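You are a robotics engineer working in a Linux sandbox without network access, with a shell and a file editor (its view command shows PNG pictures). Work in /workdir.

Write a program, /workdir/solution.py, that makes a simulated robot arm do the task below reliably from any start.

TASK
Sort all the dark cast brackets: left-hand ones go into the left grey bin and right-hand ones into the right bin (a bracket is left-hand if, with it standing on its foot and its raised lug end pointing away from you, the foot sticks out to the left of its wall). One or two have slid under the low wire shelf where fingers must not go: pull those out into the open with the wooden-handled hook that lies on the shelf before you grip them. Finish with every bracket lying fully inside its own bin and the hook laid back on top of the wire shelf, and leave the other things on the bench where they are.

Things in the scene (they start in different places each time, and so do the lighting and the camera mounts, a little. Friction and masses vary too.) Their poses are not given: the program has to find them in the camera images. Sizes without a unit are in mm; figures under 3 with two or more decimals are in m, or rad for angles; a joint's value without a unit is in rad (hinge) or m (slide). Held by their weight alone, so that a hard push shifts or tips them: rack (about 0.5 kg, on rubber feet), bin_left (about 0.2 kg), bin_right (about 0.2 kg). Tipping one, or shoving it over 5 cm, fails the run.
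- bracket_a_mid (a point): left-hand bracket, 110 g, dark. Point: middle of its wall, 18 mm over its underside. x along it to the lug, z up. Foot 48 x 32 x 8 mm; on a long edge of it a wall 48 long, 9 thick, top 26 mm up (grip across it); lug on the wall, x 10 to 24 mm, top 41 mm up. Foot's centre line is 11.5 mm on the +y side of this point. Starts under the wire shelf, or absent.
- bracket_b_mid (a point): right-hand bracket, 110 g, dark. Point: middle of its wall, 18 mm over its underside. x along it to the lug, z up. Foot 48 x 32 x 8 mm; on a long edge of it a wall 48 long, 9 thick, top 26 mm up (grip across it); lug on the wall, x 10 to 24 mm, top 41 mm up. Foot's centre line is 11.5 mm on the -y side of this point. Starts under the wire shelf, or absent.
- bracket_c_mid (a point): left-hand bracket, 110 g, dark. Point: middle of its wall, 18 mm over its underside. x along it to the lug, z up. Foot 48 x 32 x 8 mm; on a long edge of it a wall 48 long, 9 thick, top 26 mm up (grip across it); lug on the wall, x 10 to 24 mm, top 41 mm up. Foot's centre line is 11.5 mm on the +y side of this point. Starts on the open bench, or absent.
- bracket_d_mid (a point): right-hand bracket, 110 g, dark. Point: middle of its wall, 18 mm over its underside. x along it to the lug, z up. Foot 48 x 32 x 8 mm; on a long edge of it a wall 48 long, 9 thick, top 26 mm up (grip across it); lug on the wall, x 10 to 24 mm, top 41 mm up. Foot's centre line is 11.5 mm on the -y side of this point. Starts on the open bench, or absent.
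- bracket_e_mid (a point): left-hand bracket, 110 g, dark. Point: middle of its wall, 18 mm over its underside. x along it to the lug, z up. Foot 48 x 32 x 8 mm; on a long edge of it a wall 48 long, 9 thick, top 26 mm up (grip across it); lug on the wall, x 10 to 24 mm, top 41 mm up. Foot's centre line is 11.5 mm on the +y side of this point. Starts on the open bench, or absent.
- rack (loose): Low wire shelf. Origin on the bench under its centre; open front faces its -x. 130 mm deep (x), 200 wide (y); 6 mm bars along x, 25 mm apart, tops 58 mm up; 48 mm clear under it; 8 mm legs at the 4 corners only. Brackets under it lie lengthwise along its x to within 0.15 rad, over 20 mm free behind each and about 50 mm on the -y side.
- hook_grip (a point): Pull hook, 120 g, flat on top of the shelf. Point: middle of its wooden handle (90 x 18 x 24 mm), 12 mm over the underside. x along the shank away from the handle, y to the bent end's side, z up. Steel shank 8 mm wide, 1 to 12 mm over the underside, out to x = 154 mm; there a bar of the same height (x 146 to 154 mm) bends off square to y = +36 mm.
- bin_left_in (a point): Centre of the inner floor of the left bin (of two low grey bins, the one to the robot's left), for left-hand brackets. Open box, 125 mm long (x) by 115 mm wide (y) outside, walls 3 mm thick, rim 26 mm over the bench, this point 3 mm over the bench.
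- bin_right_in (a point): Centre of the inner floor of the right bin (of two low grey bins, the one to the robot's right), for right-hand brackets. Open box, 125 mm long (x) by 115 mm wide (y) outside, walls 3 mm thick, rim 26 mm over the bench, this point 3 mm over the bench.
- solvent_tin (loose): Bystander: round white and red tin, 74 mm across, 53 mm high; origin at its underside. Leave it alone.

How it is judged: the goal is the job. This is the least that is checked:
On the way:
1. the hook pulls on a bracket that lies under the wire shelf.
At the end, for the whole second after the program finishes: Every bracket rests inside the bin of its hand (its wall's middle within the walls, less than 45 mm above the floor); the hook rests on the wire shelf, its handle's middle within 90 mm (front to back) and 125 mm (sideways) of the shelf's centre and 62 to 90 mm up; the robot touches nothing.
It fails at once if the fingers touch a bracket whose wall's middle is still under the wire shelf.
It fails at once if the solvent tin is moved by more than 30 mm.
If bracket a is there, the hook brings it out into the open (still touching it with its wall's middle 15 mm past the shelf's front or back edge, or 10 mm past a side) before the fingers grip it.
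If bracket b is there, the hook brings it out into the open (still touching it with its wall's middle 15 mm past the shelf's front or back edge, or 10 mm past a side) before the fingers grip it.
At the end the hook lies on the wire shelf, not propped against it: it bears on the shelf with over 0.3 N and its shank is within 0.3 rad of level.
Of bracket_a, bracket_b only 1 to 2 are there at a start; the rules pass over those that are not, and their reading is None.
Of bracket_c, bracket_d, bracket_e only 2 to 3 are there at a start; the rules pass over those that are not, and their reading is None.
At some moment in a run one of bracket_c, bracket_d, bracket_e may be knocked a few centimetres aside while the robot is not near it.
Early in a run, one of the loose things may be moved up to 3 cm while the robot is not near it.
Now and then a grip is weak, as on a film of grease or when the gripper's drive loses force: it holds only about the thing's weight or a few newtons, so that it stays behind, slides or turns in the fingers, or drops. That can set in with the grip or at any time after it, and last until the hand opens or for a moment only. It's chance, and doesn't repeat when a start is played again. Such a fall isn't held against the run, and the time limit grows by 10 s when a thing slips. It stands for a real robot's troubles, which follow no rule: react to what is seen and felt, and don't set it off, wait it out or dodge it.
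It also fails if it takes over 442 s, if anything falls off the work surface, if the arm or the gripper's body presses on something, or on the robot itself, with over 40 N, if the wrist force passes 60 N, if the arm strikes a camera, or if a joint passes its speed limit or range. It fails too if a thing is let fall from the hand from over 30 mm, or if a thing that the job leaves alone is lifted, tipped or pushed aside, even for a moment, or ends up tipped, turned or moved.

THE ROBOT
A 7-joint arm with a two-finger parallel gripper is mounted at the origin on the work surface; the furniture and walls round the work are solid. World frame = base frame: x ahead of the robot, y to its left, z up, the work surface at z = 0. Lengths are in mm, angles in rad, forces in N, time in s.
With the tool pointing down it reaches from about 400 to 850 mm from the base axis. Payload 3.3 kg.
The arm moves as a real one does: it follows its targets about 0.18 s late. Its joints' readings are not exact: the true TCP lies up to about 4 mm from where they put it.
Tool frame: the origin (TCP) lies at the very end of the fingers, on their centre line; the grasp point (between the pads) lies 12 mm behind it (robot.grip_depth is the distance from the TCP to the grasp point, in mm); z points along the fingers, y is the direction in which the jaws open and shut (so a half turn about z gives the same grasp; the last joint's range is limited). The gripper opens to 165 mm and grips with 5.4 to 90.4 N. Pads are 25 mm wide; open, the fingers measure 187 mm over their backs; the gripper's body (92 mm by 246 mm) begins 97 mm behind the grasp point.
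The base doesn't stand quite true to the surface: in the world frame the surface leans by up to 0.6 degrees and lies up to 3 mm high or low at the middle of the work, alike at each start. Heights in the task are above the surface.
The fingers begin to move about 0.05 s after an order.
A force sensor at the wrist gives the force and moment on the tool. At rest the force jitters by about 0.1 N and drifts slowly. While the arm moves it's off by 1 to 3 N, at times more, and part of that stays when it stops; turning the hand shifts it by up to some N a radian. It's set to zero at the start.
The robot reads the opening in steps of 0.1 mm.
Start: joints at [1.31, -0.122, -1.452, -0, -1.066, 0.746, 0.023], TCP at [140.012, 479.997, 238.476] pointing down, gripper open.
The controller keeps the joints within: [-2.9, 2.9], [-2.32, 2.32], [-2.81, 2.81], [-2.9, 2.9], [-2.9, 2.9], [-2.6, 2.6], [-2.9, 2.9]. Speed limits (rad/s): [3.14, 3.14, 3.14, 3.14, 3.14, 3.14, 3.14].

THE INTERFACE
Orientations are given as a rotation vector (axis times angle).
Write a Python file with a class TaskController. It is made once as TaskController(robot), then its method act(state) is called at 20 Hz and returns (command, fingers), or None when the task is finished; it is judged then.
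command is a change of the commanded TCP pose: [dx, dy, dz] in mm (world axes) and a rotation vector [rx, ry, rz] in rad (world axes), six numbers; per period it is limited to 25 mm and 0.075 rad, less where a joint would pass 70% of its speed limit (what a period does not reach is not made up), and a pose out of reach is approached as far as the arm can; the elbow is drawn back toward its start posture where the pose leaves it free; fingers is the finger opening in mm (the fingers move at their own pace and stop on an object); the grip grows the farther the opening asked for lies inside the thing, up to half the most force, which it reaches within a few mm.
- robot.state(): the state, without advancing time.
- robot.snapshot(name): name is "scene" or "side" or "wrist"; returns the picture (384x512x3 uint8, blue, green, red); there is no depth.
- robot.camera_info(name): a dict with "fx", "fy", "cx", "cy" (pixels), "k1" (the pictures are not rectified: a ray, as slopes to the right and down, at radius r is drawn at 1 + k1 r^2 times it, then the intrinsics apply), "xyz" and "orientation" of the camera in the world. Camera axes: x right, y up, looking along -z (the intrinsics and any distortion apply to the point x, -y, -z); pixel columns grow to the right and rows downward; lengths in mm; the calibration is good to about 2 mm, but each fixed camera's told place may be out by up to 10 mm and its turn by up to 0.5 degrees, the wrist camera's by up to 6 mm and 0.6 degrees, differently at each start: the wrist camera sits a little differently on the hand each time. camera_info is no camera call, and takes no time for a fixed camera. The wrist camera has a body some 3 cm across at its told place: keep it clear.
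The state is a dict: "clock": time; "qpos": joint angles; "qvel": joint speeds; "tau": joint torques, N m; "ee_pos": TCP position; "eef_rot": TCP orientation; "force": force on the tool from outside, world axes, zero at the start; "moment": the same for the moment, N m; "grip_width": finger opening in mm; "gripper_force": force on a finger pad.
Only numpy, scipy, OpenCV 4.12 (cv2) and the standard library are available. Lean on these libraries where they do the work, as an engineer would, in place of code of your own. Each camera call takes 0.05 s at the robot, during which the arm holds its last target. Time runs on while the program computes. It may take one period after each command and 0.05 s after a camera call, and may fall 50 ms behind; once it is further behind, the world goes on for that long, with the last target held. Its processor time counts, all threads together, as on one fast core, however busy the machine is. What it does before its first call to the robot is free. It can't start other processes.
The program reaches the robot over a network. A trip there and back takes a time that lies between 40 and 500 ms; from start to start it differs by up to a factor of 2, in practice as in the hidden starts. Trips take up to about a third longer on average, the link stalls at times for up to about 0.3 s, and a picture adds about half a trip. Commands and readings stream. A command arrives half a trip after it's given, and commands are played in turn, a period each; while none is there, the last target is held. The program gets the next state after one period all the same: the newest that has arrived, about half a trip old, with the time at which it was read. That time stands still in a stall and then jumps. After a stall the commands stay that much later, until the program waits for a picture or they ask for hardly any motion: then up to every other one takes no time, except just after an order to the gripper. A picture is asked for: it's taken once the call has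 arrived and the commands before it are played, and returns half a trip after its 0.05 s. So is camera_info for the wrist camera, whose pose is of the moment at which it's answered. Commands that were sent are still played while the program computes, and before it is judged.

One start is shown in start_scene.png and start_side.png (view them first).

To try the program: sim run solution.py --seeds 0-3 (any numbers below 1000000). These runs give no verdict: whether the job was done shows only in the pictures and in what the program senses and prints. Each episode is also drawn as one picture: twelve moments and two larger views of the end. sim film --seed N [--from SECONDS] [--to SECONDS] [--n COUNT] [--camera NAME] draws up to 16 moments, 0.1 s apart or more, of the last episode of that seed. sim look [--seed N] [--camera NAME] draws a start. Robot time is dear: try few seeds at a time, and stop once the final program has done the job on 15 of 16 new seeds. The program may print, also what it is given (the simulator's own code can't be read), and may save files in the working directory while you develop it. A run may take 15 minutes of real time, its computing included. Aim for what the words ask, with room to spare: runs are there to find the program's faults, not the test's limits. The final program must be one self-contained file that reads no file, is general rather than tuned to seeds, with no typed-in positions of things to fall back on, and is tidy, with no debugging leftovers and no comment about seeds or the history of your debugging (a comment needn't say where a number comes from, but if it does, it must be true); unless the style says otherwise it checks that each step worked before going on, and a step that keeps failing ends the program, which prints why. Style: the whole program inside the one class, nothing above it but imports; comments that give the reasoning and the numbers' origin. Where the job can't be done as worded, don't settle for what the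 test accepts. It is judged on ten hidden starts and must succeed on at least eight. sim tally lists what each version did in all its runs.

View /workdir/start_scene.png

View /workdir/start_side.png

```bash
cd /workdir; ls -la; sim --help; sim run --help; sim look --help; sim film --help; nproc; python3 -V
```

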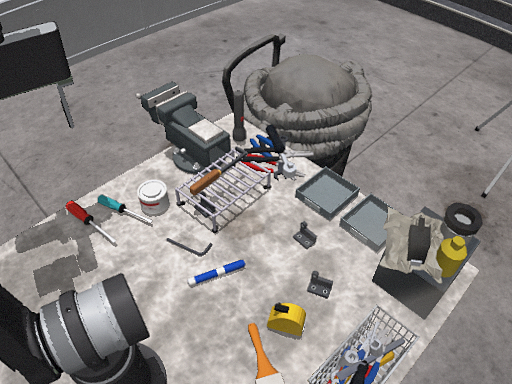

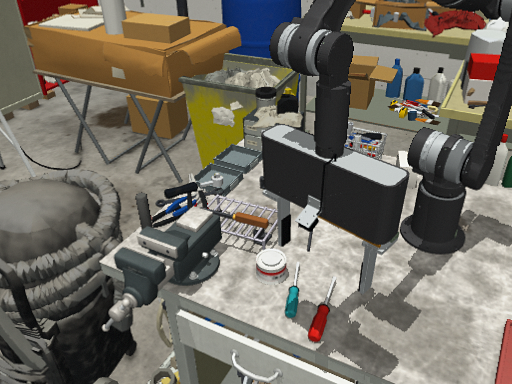

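```text
total 728
drwxr-xr-x  3 agent agent   4096 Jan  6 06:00 .
drwxr-xr-x 23 root  root    4096 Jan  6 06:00 ..
drwxr-xr-x  2 agent agent   4096 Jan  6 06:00 pics
-rw-r--r--  1 agent agent 382788 Jan  1  1970 start_scene.png
-rw-r--r--  1 agent agent 347214 Jan  1  1970 start_side.png
usage: sim [-h] {run,look,film,tally} ...

positional arguments:
  {run,look,film,tally}

options:
  -h, --help            show this help message and exit
usage: sim run [-h] [--seeds SEEDS] [--film] program

positional arguments:
  program

options:
  -h, --help     show this help message and exit
  --seeds SEEDS
  --film
usage: sim look [-h] [--seed SEED] [--camera CAMERA]

options:
  -h, --help       show this help message and exit
  --seed SEED
  --camera CAMERA
usage: sim film [-h] [--seed SEED] [--from START] [--to STOP] [--n N]
                [--camera CAMERA]

options:
  -h, --help       show this help message and exit
  --seed SEED
  --from START
  --to STOP
  --n N
  --camera CAMERA
4
Python 3.13.15
```

```bash
cd /workdir; for s in 0 1 2 3 4 5; do sim look --seed $s; done; sim look --seed 0 --camera wrist; ls -la pics; python3 -c "import cv2,scipy,numpy;print(cv2.__version__,scipy.__version__,numpy.__version__)"; pip list 2>/dev/null
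```

```text
picture: /workdir/pics/look_1.png
picture: /workdir/pics/look_2.png
picture: /workdir/pics/look_3.png
picture: /workdir/pics/look_4.png
picture: /workdir/pics/look_5.png
picture: /workdir/pics/look_6.png
picture: /workdir/pics/look_7.png
total 2568
drwxr-xr-x 2 agent agent   4096 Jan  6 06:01 .
drwxr-xr-x 3 agent agent   4096 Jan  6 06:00 ..
-rw-r--r-- 1 agent agent 376762 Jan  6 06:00 look_1.png
-rw-r--r-- 1 agent agent 381053 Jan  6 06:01 look_2.png
-rw-r--r-- 1 agent agent 387097 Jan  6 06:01 look_3.png
-rw-r--r-- 1 agent agent 383724 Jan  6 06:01 look_4.png
-rw-r--r-- 1 agent agent 382113 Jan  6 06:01 look_5.png
-rw-r--r-- 1 agent agent 384586 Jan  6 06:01 look_6.png
-rw-r--r-- 1 agent agent 311721 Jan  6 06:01 look_7.png
4.12.0 1.16.1 2.3.5
```

```bash
cd /workdir; python3 -c "
import cv2,numpy as np
im=[cv2.imread(f'pics/look_{i}.png') for i in range(1,8)]
print([i.shape for i in im])
im=[cv2.resize(i[70:384,60:512],None,fx=1.6,fy=1.6,interpolation=cv2.INTER_CUBIC) for i in im[:6]]
cv2.imwrite('m.png',np.vstack([np.hstack(im[0:2]),np.hstack(im[2:4]),np.hstack(im[4:6])]))"
```

View /workdir/m.png

View /workdir/pics/look_7.png

```text
[(384, 512, 3), (384, 512, 3), (384, 512, 3), (384, 512, 3), (384, 512, 3), (384, 512, 3), (384, 512, 3)]
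```

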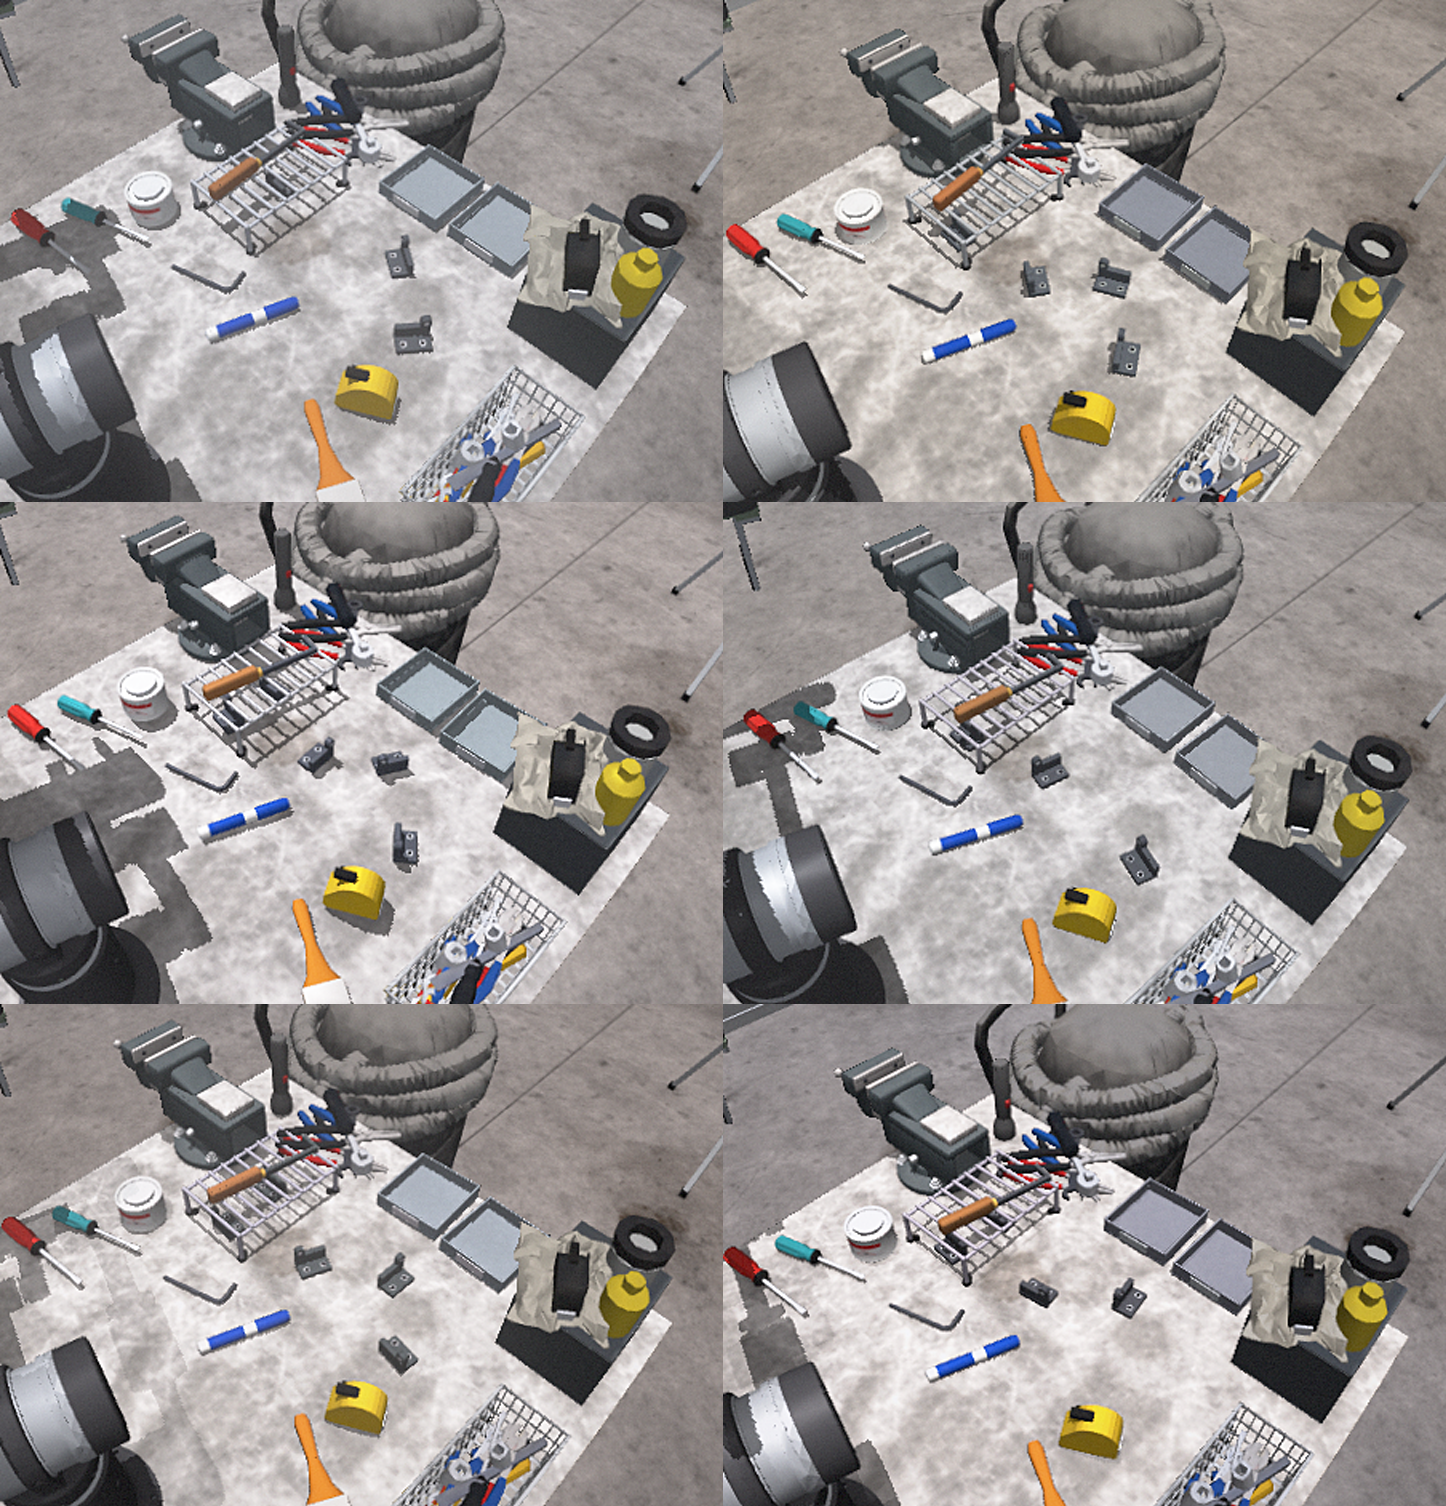

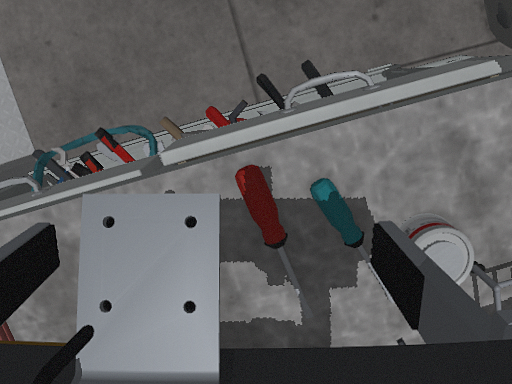

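```bash
cd /workdir; mkdir -p dev; cat > dev/p0.py <<'E'
import numpy as np, cv2, time
class TaskController:
    def __init__(s, robot):
        s.r=robot
        print(robot.state(), robot.grip_depth, [a for a in dir(robot) if a[0]!='_'])
        for n in ('scene','side','wrist'):
            print(n, robot.camera_info(n), robot.state()['clock'])
        s.k=0
    def act(s,st):
        s.k+=1
        print(st['clock'])
        if s.k>5: return None
        return np.zeros(6),165
E
sim run dev/p0.py --seeds 0
```

```text
seed 0: ran (1.94 s)
  peaks (forces smoothed over 0.04 s; joint_speed as a share of its limit): {'wrist_N': 0.11, 'joint_speed': 0.0}
  printed:
    {'clock': 0.0, 'qpos': array([ 1.31027684, -0.12011096, -1.45448222,  0.00171062, -1.06709791,
            0.74385868,  0.02455281]), 'qvel': array([-0.00041   ,  0.00074956, -0.001065  ,  0.00063068,  0.00033653,
            0.00093352,  0.00022018]), 'tau': array([ 1.92840645e+00, -2.27747801e+01,  2.65982794e+01, -1.04216002e+00,
            2.48173836e+00,  8.59314869e-02,  9.72667190e-03]), 'ee_pos': array([138.99904222, 479.55960212, 235.86901875]), 'eef_rot': array([ 1.88148019e+00, -2.51092655e+00,  1.57875160e-03]), 'force': array([0., 0., 0.]), 'moment': array([-0.00149189, -0.00096501, -0.00224404]), 'gripper_force': 0.0, 'grip_width': 165.27100000000002} 11.5 ['MotionError', 'camera_info', 'grip_depth', 'snapshot', 'state']
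    scene {'fx': 410.22325123120453, 'fy': 410.22325123120453, 'cx': 261.1815260346117, 'cy': 196.75191053129905, 'k1': -0.13535708985866587, 'xyz': array([   7.36918291, -373.30890822,  754.83252133]), 'orientation': array([ 0.73452738, -0.28280759, -0.76381835])} 0.0
    side {'fx': 469.36137473154616, 'fy': 469.36137473154616, 'cx': 256.69991733921563, 'cy': 185.30291394285038, 'k1': -0.01550424943086234, 'xyz': array([ -87.71371123, 1080.02294748,  773.99496095]), 'orientation': array([ 0.36126455, -1.29032722, -2.35365524])} 0.0
    wrist {'fx': 425.48642627172177, 'fy': 425.48642627172177, 'cx': 253.32538999239836, 'cy': 185.16645132910958, 'k1': -0.10458099631871635, 'xyz': array([184.77063813, 551.40216425, 444.2284589 ]), 'orientation': array([-0.25168309,  0.03702472, -0.28310015])} 0.125
    0.125
    0.1667
    0.2083
    0.2583
    0.2667
    0.3667
seed 0 drawn, picture: /workdir/pics/film_1_0.png
1 run
```

```bash
cd /workdir; cat > dev/u.py <<'E'
import numpy as np, cv2
from scipy.spatial.transform import Rotation as R
def proj(c,P):
    q=(np.asarray(P,float)-c['xyz'])@R.from_rotvec(c['orientation']).as_matrix()
    x=q[...,0]/-q[...,2]; y=q[...,1]/q[...,2]
    k=1+c['k1']*(x*x+y*y)
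    return np.stack([c['fx']*x*k+c['cx'],c['fy']*y*k+c['cy']],-1)
def ortho(im,c,x0,x1,y0,y1,z=0,s=1.):
    X,Y=np.meshgrid(np.arange(x1,x0,-1/s),np.arange(y1,y0,-1/s),indexing='ij')
    uv=proj(c,np.stack([X,Y,0*X+z],-1)).astype(np.float32)
    return cv2.remap(im,uv[...,0],uv[...,1],cv2.INTER_CUBIC)
E
python3 - <<'E'
import sys; sys.path.insert(0,'dev')
from u import *
c={'fx': 410.22325123120453, 'fy': 410.22325123120453, 'cx': 261.1815260346117, 'cy': 196.75191053129905, 'k1': -0.13535708985866587, 'xyz': np.array([   7.36918291, -373.30890822,  754.83252133]), 'orientation': np.array([ 0.73452738, -0.28280759, -0.76381835])}
o=ortho(cv2.imread('pics/look_1.png'),c,100,950,-550,600)
for x in range(100,950,100): cv2.line(o,(0,950-x),(1150,950-x),(0,255,0),1); cv2.putText(o,str(x),(0,950-x),0,.5,(0,0,255))
for y in range(-500,600,100): cv2.line(o,(600-y,0),(600-y,850),(0,255,0),1); cv2.putText(o,str(y),(600-y,15),0,.5,(0,0,255))
cv2.imwrite('m.png',o)
E
```

View /workdir/m.png

View /workdir/pics/film_1_0.png

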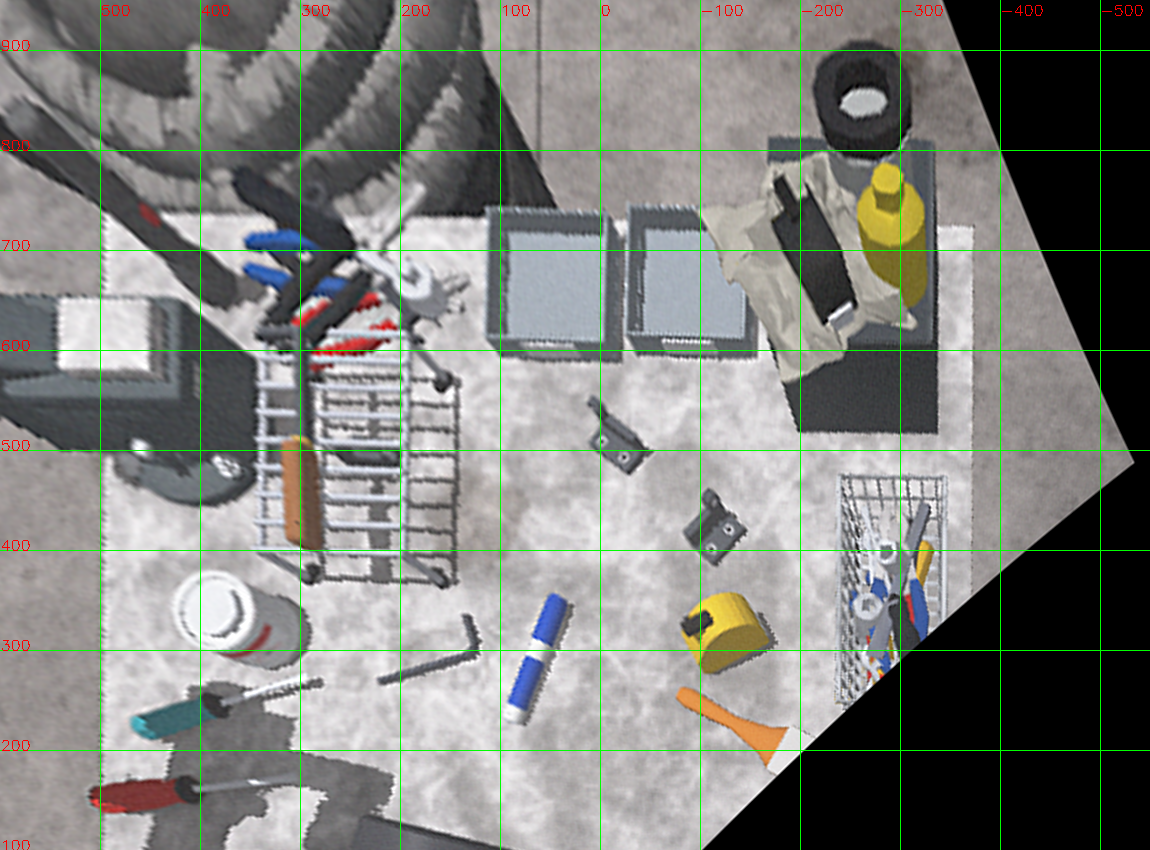

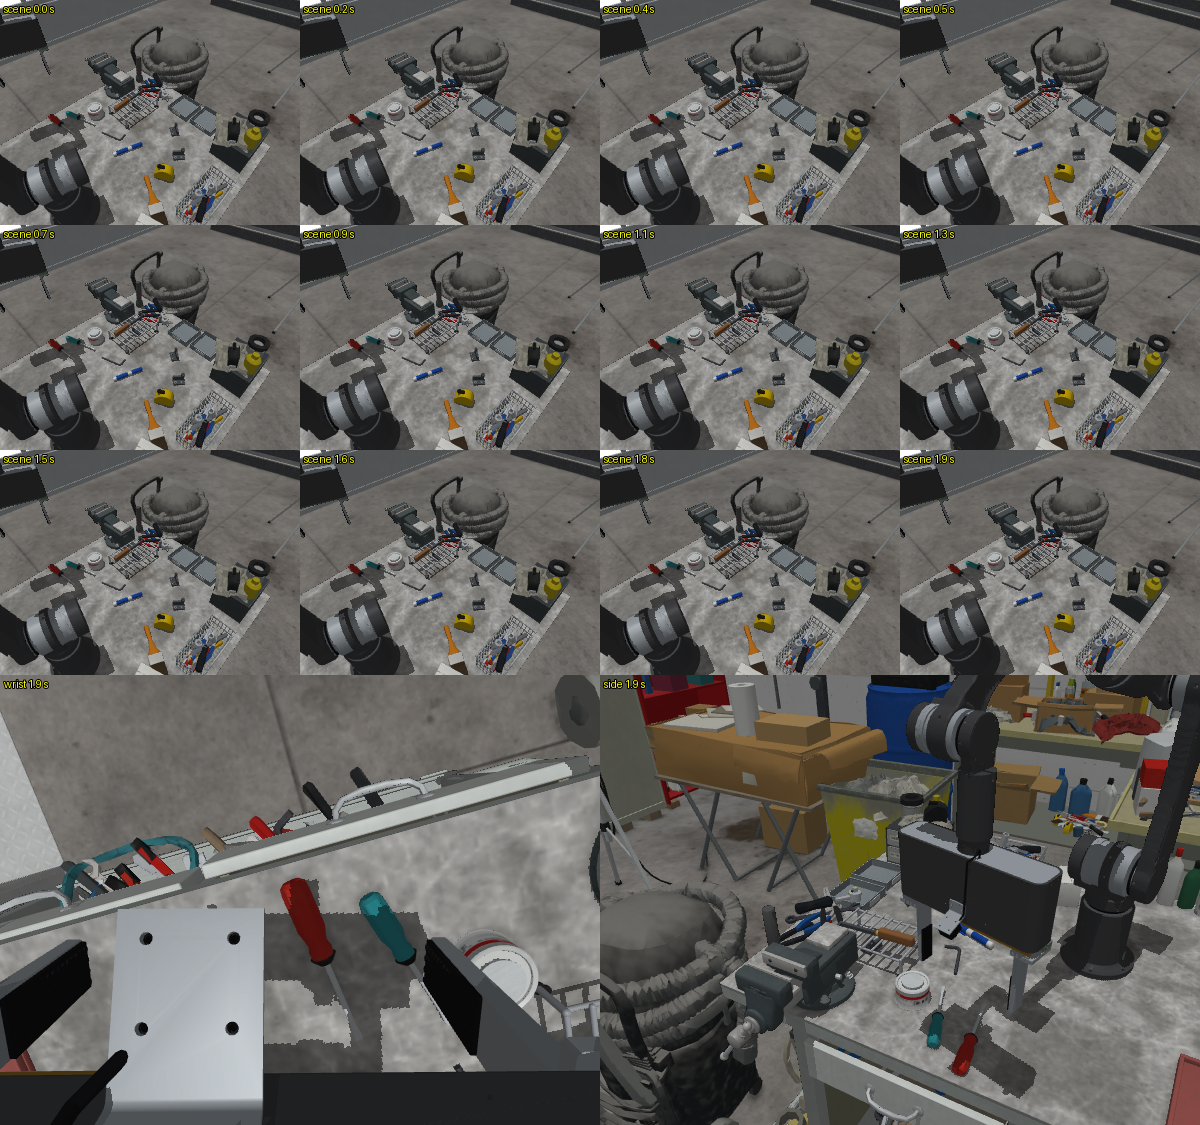

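```bash
cd /workdir; mkdir -p data; cat > dev/p1.py <<'E'
import numpy as np, cv2, pickle, time, os
from scipy.spatial.transform import Rotation as R
class TaskController:
    def __init__(s, robot):
        s.r=robot; s.st=robot.state(); s.p=s.st['ee_pos'].copy(); s.R=R.from_rotvec(s.st['eef_rot']); s.w=165
        s.g=s.main(); s.D=[]; s.log=[]
    def act(s,st):
        s.st=st; s.log.append((st,s.p.copy(),s.R.as_rotvec()))
        return next(s.g,None)
    def move(s,p,phi,tilt=0):
        Rt=R.from_euler('z',np.radians(phi))*R.from_euler('y',np.pi+np.radians(tilt))
        p0=s.p.copy(); R0=s.R; d=np.array(p)-p0; rv=(Rt*R0.inv()).as_rotvec()
        n=int(max(np.linalg.norm(d)/200,np.linalg.norm(rv)/.8,.4)*20*1.5)
        u=np.linspace(0,1,n+1); u=u*u*(3-2*u)
        for du in np.diff(u):
            s.p=s.p+d*du; s.R=R.from_rotvec(rv*du)*s.R
            yield np.r_[d*du,rv*du],s.w
        for i in range(16): yield np.zeros(6),s.w
    def snap(s,n='wrist'):
        im=s.r.snapshot(n); c=s.r.camera_info(n); st=s.r.state()
        s.D.append(dict(name=n,im=im,c=c,st=st,p=s.p.copy(),R=s.R.as_rotvec()))
        print(n,round(st['clock'],2),s.p.round(1),(st['ee_pos']-s.p).round(2),st['qpos'].round(2),st['force'].round(1))
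    def main(s):
        s.snap('scene'); s.snap('side'); s.snap()
        for p,phi in [((420,230,220),0),((470,150,200),90),((470,130,130),90),((470,30,130),90),((400,230,150),0),((470,250,180),-70),((450,0,220),-90),((450,-60,220),0),((590,0,220),0),((600,0,150),0),((440,-30,220),90)]:
            yield from s.move(p,phi)
            s.snap()
        s.snap('scene'); s.snap('side')
        pickle.dump((s.D,s.log),open('data/s_%d.pkl'%int(s.D[0]['c']['fx']*1000),'wb'))
E
sim run dev/p1.py --seeds 2; ls data
```

```text
seed 2: ran (47.05 s, 0.06 s of it while the program computed)
  peaks (forces smoothed over 0.04 s; joint_speed as a share of its limit): {'wrist_N': 2.4, 'joint_speed': 0.34}
  printed:
    scene 0.42 [139.  479.6 235.9] [-0.01  0.   -0.01] [ 1.31 -0.12 -1.45  0.   -1.07  0.74  0.02] [-0.1 -0.1 -0.1]
    side 1.01 [139.  479.6 235.9] [-0.01  0.   -0.  ] [ 1.31 -0.12 -1.45  0.   -1.07  0.74  0.02] [-0.  -0.  -0.1]
    wrist 2.05 [139.  479.6 235.9] [-0.01  0.   -0.  ] [ 1.31 -0.12 -1.45  0.   -1.07  0.74  0.02] [ 0.1 -0.1 -0. ]
    wrist 6.72 [420. 230. 220.] [1.04 0.4  2.61] [ 0.53 -0.18 -1.53 -0.   -1.08  0.71  0.53] [-0.4 -0.1  0. ]
    wrist 11.48 [470. 150. 200.] [1.01 0.43 2.61] [ 0.33 -0.14 -1.54  0.   -1.06  0.69 -1.24] [ 0.1  0.  -0.1]
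    wrist 13.93 [470. 130. 130.] [1.1  0.53 2.67] [ 0.29 -0.15 -1.67  0.   -1.02  0.59 -1.28] [ 0.1 -0.1 -0.1]
    wrist 16.57 [470.  30. 130.] [1.03 0.56 2.6 ] [ 0.09 -0.19 -1.71  0.   -1.04  0.58 -1.49] [ 0.2 -0.1  0. ]
    wrist 21.3 [400. 230. 150.] [1.   0.46 2.58] [ 0.55 -0.22 -1.7  -0.   -1.06  0.6   0.55] [-0.4 -0.1 -0.1]
    wrist 25.4 [470. 250. 180.] [1.16 0.55 2.65] [ 0.51 -0.04 -1.49 -0.   -1.01  0.69  1.73] [-0.5 -0.   0. ]
    wrist 29.14 [450.  -0. 220.] [0.98 0.78 2.59] [ 0.03 -0.24 -1.58 -0.   -1.11  0.7   1.6 ] [-0.5 -0.  -0. ]
    wrist 33.92 [450. -60. 220.] [1.   0.44 2.59] [-0.1  -0.24 -1.58 -0.   -1.11  0.69 -0.11] [-0.5 -0.2 -0. ]
    wrist 36.84 [590.   0. 220.] [0.91 0.6  2.58] [ 0.02  0.1  -1.28 -0.   -0.97  0.79  0.02] [-0.5 -0.1 -0.2]
    wrist 39.35 [600.   0. 150.] [1.17 0.35 2.65] [ 0.02  0.13 -1.38 -0.   -0.93  0.7   0.02] [-0.2 -0.1 -0. ]
    wrist 44.18 [440. -30. 220.] [0.95 0.45 2.6 ] [-0.05 -0.27 -1.6   0.   -1.12  0.69 -1.62] [-0.1 -0.  -0.1]
    scene 44.82 [440. -30. 220.] [0.95 0.45 2.6 ] [-0.05 -0.27 -1.6   0.   -1.12  0.69 -1.62] [-0.1  0.  -0. ]
    side 45.49 [440. -30. 220.] [0.95 0.45 2.6 ] [-0.05 -0.27 -1.6   0.   -1.12  0.69 -1.62] [ 0.   0.1 -0.1]
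seed 2 drawn, picture: /workdir/pics/film_2_2.png
1 run
s_410223.pkl
```

```bash
cd /workdir; mv data/s_410223.pkl data/a2.pkl; python3 - <<'E'
import sys,pickle; sys.path.insert(0,'dev')
from u import *
np.set_printoptions(precision=3,suppress=True)
D,log=pickle.load(open('data/a2.pkl','rb'))
W=[d for d in D if d['name']=='wrist']
for d in W:
    Rt=R.from_rotvec(d['st']['eef_rot']); print(Rt.inv().apply(d['c']['xyz']-d['st']['ee_pos']),(Rt.inv()*R.from_rotvec(d['c']['orientation'])).as_rotvec(),(Rt*R.from_rotvec(d['R']).inv()).as_rotvec()*1000)
print(W[0]['c'],D[0]['c'])
im=[d['im'] for d in W]
cv2.imwrite('m.png',np.vstack([np.hstack(im[i:i+3]) for i in range(0,12,3)]))
for l in log[:12]: print(l[0]['clock'],l[0]['ee_pos'],l[1])
E
```

View /workdir/m.png

```text
[ -81.024  -23.431 -208.702] [ 2.089 -2.089 -0.263] [-0.006  0.003  0.016]
[ -81.025  -23.428 -208.701] [ 2.089 -2.089 -0.263] [-1.641 -3.818  0.78 ]
[ -81.025  -23.428 -208.701] [ 2.089 -2.089 -0.263] [ 3.771 -1.566  0.97 ]
[ -81.022  -23.43  -208.702] [ 2.089 -2.089 -0.263] [ 3.896 -1.907  0.963]
[ -81.033  -23.428 -208.703] [ 2.089 -2.089 -0.263] [ 3.907 -1.681  1.188]
[ -81.024  -23.429 -208.701] [ 2.089 -2.089 -0.263] [-1.608 -3.733  0.777]
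[ -81.023  -23.429 -208.701] [ 2.089 -2.089 -0.263] [-3.926 -0.127  0.766]
[ -81.024  -23.429 -208.703] [ 2.089 -2.089 -0.263] [-3.717  1.659  1.732]
[ -81.024  -23.427 -208.7  ] [ 2.089 -2.089 -0.263] [-1.565 -3.701  1.087]
[ -81.024  -23.43  -208.701] [ 2.089 -2.089 -0.263] [-1.565 -3.499  1.138]
[ -81.022  -23.428 -208.703] [ 2.089 -2.089 -0.263] [-1.745 -4.078  0.83 ]
[ -81.022  -23.43  -208.701] [ 2.089 -2.089 -0.263] [ 3.799 -1.434  1.047]
{'fx': 425.48642627172177, 'fy': 425.48642627172177, 'cx': 253.32538999239836, 'cy': 185.16645132910958, 'k1': -0.10458099631871635, 'xyz': array([184.763, 551.409, 444.219]), 'orientation': array([-0.252,  0.037, -0.283])} {'fx': 410.22325123120453, 'fy': 410.22325123120453, 'cx': 261.1815260346117, 'cy': 196.75191053129905, 'k1': -0.13535708985866587, 'xyz': array([   1.382, -370.407,  759.42 ]), 'orientation': array([ 0.725, -0.301, -0.74 ])}
0.0 [138.996 479.556 235.867] [138.996 479.556 235.867]
2.1 [138.987 479.56  235.864] [139.261 479.32  235.852]
2.15 [138.986 479.558 235.863] [140.045 478.624 235.808]
2.2 [138.989 479.559 235.862] [141.329 477.484 235.735]
2.25 [138.987 479.559 235.863] [143.092 475.918 235.636]
2.3 [138.986 479.557 235.861] [145.316 473.943 235.51 ]
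2.35 [138.987 479.558 235.861] [147.982 471.576 235.36 ]
2.4 [138.987 479.556 235.86 ] [151.07  468.833 235.185]
2.45 [138.987 479.56  235.862] [154.561 465.732 234.988]
2.4833 [138.99  479.559 235.865] [158.437 462.291 234.769]
2.525 [138.985 479.557 235.86 ] [162.677 458.525 234.53 ]
2.6 [138.987 479.556 235.86 ] [167.263 454.452 234.271]
```

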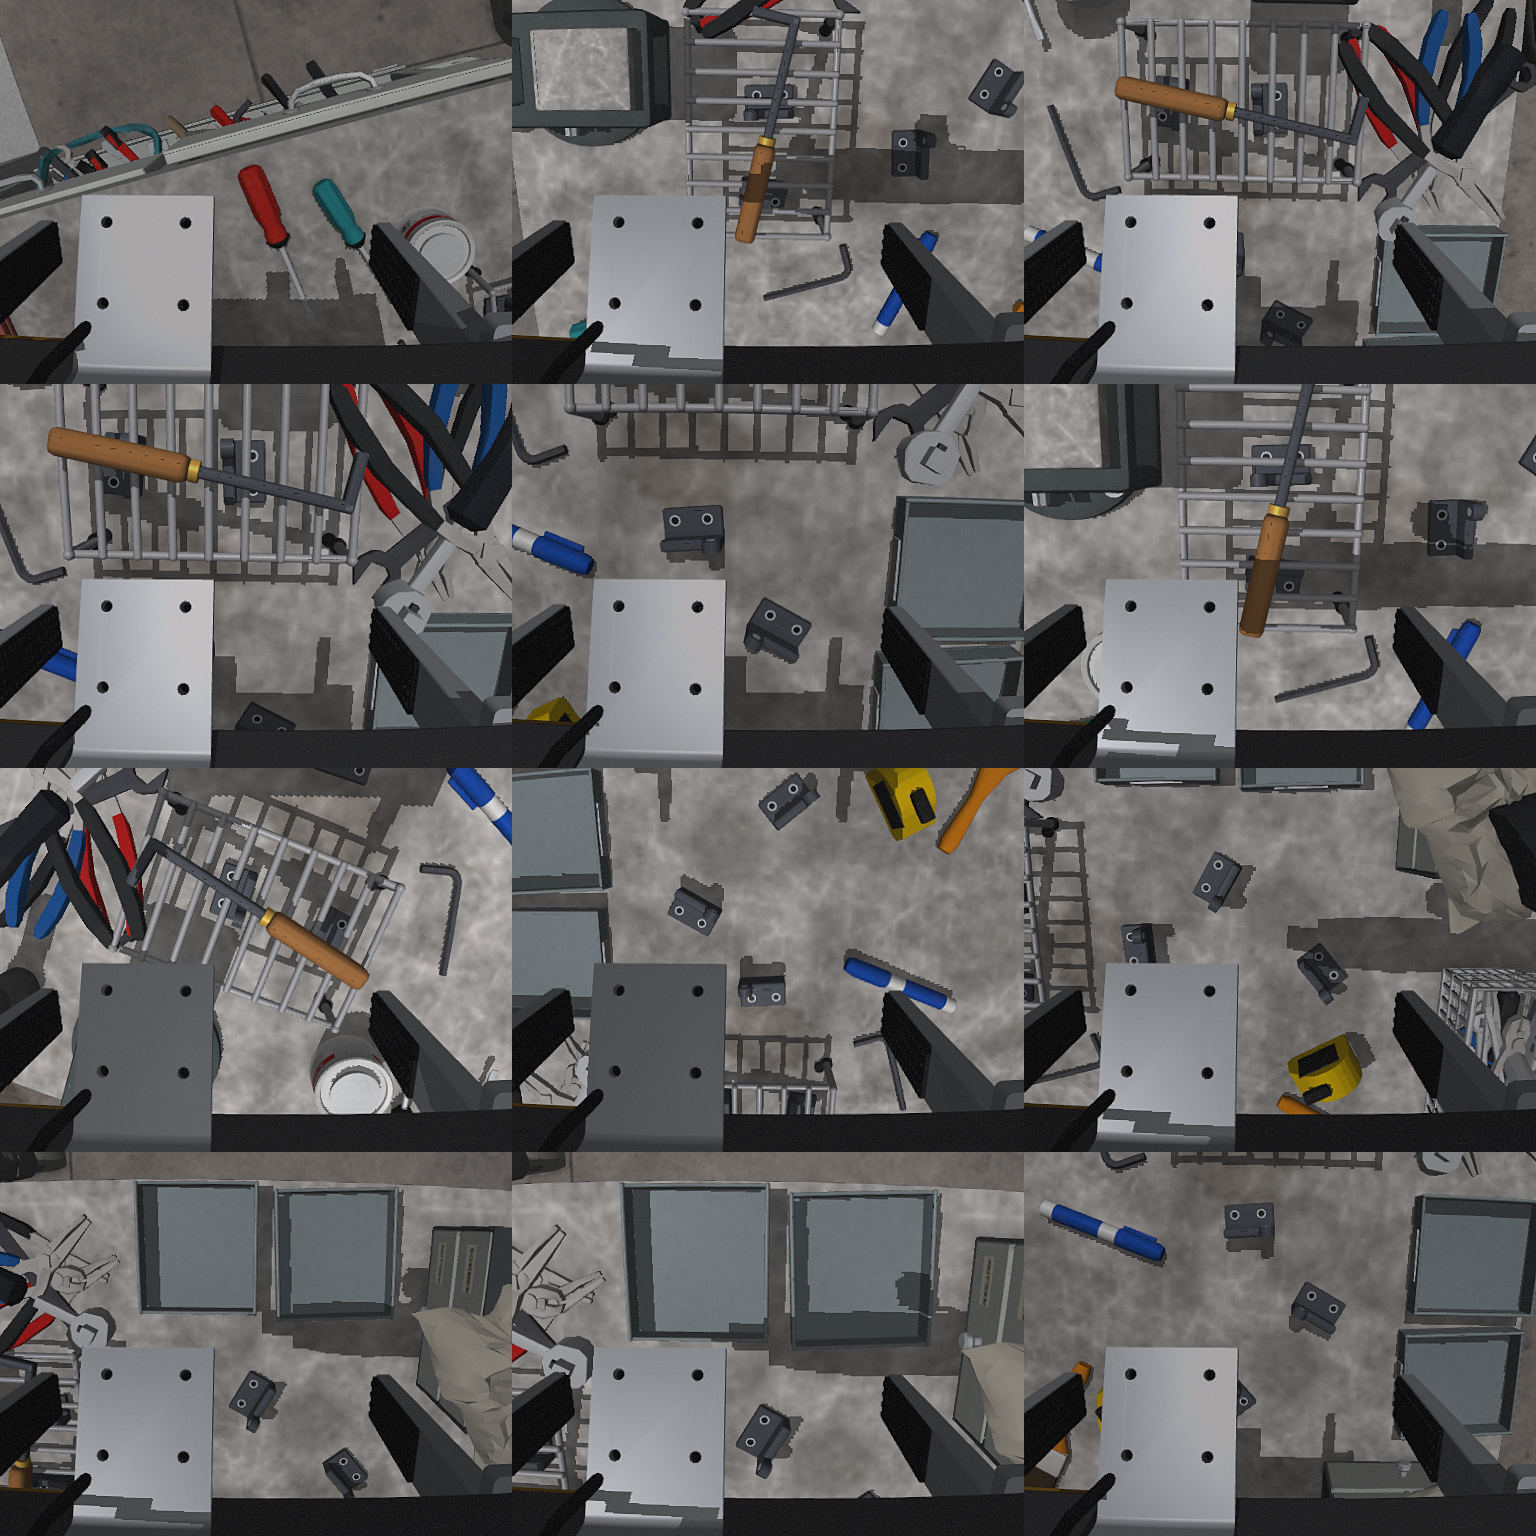

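```bash
cd /workdir; python3 - <<'E'
import sys,pickle; sys.path.insert(0,'dev')
from u import *
D,log=pickle.load(open('data/a2.pkl','rb'))
W=[d['im'] for d in D if d['name']=='wrist']
a=cv2.resize(W[3][0:220,20:420],None,fx=4,fy=4,interpolation=cv2.INTER_CUBIC)
b=[cv2.resize(W[i][y-40:y+40,x-40:x+40],None,fx=5,fy=5,interpolation=cv2.INTER_CUBIC) for i,x,y in [(4,182,148),(4,265,245),(5,432,145),(10,250,290)]]
cv2.imwrite('m.png',np.clip(np.vstack([a,np.hstack(b)])*1.5,0,255).astype(np.uint8))
print(W[4][128:170:3,155:215:4].mean(2).astype(int)); print(W[4][143,180],W[4][172,200],W[4][100,250],W[4][300,300],W[4][180,450])
E
```

View /workdir/m.png

```text
[[ 59  57  59  61  58  56  61  56  60  57  62  57  62  63  92]
 [ 59  46 139  55  59  58  62  58  57 154  37 114  59  62  79]
 [ 54 124   6 131  59  59  58  59  60 121  18 163  62  59  58]
 [ 55 106  30 150  59  54  56  58  60 165  11 164  58  57  56]
 [ 58 138  88 104  56  59  56  60  61  53 118  55  59  58  41]
 [ 57  55  50  60  58  59  60  62  60  61  64  61  63  64  29]
 [ 61  54  61  57  58  58  56  56  58  59  57  61  58  55  29]
 [ 55  53  52  59  57  59  55  56  54  57  59  59  58  55  32]
 [ 58  58  58  58  53  43  41  40  31  40  35  39  38  38  28]
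 [ 39  37  43  37  40  42  45  47  33  29  73  89  52  41  16]
 [ 60  60  58  64  61  59  65  59  64  44  54  55  55  32  21]
 [ 60  62  60  59  61  60  61  62  61  46  55  62  54  38  47]
 [ 58  60  64  59  60  60  58  60  58  43  57  60  56  38  55]
 [ 40  43  51  46  46  55  69  68  66  42  60  61  51  39  55]]
[67 62 57] [53 55 55] [111 114 117] [140 139 144] [106 105  95]
```

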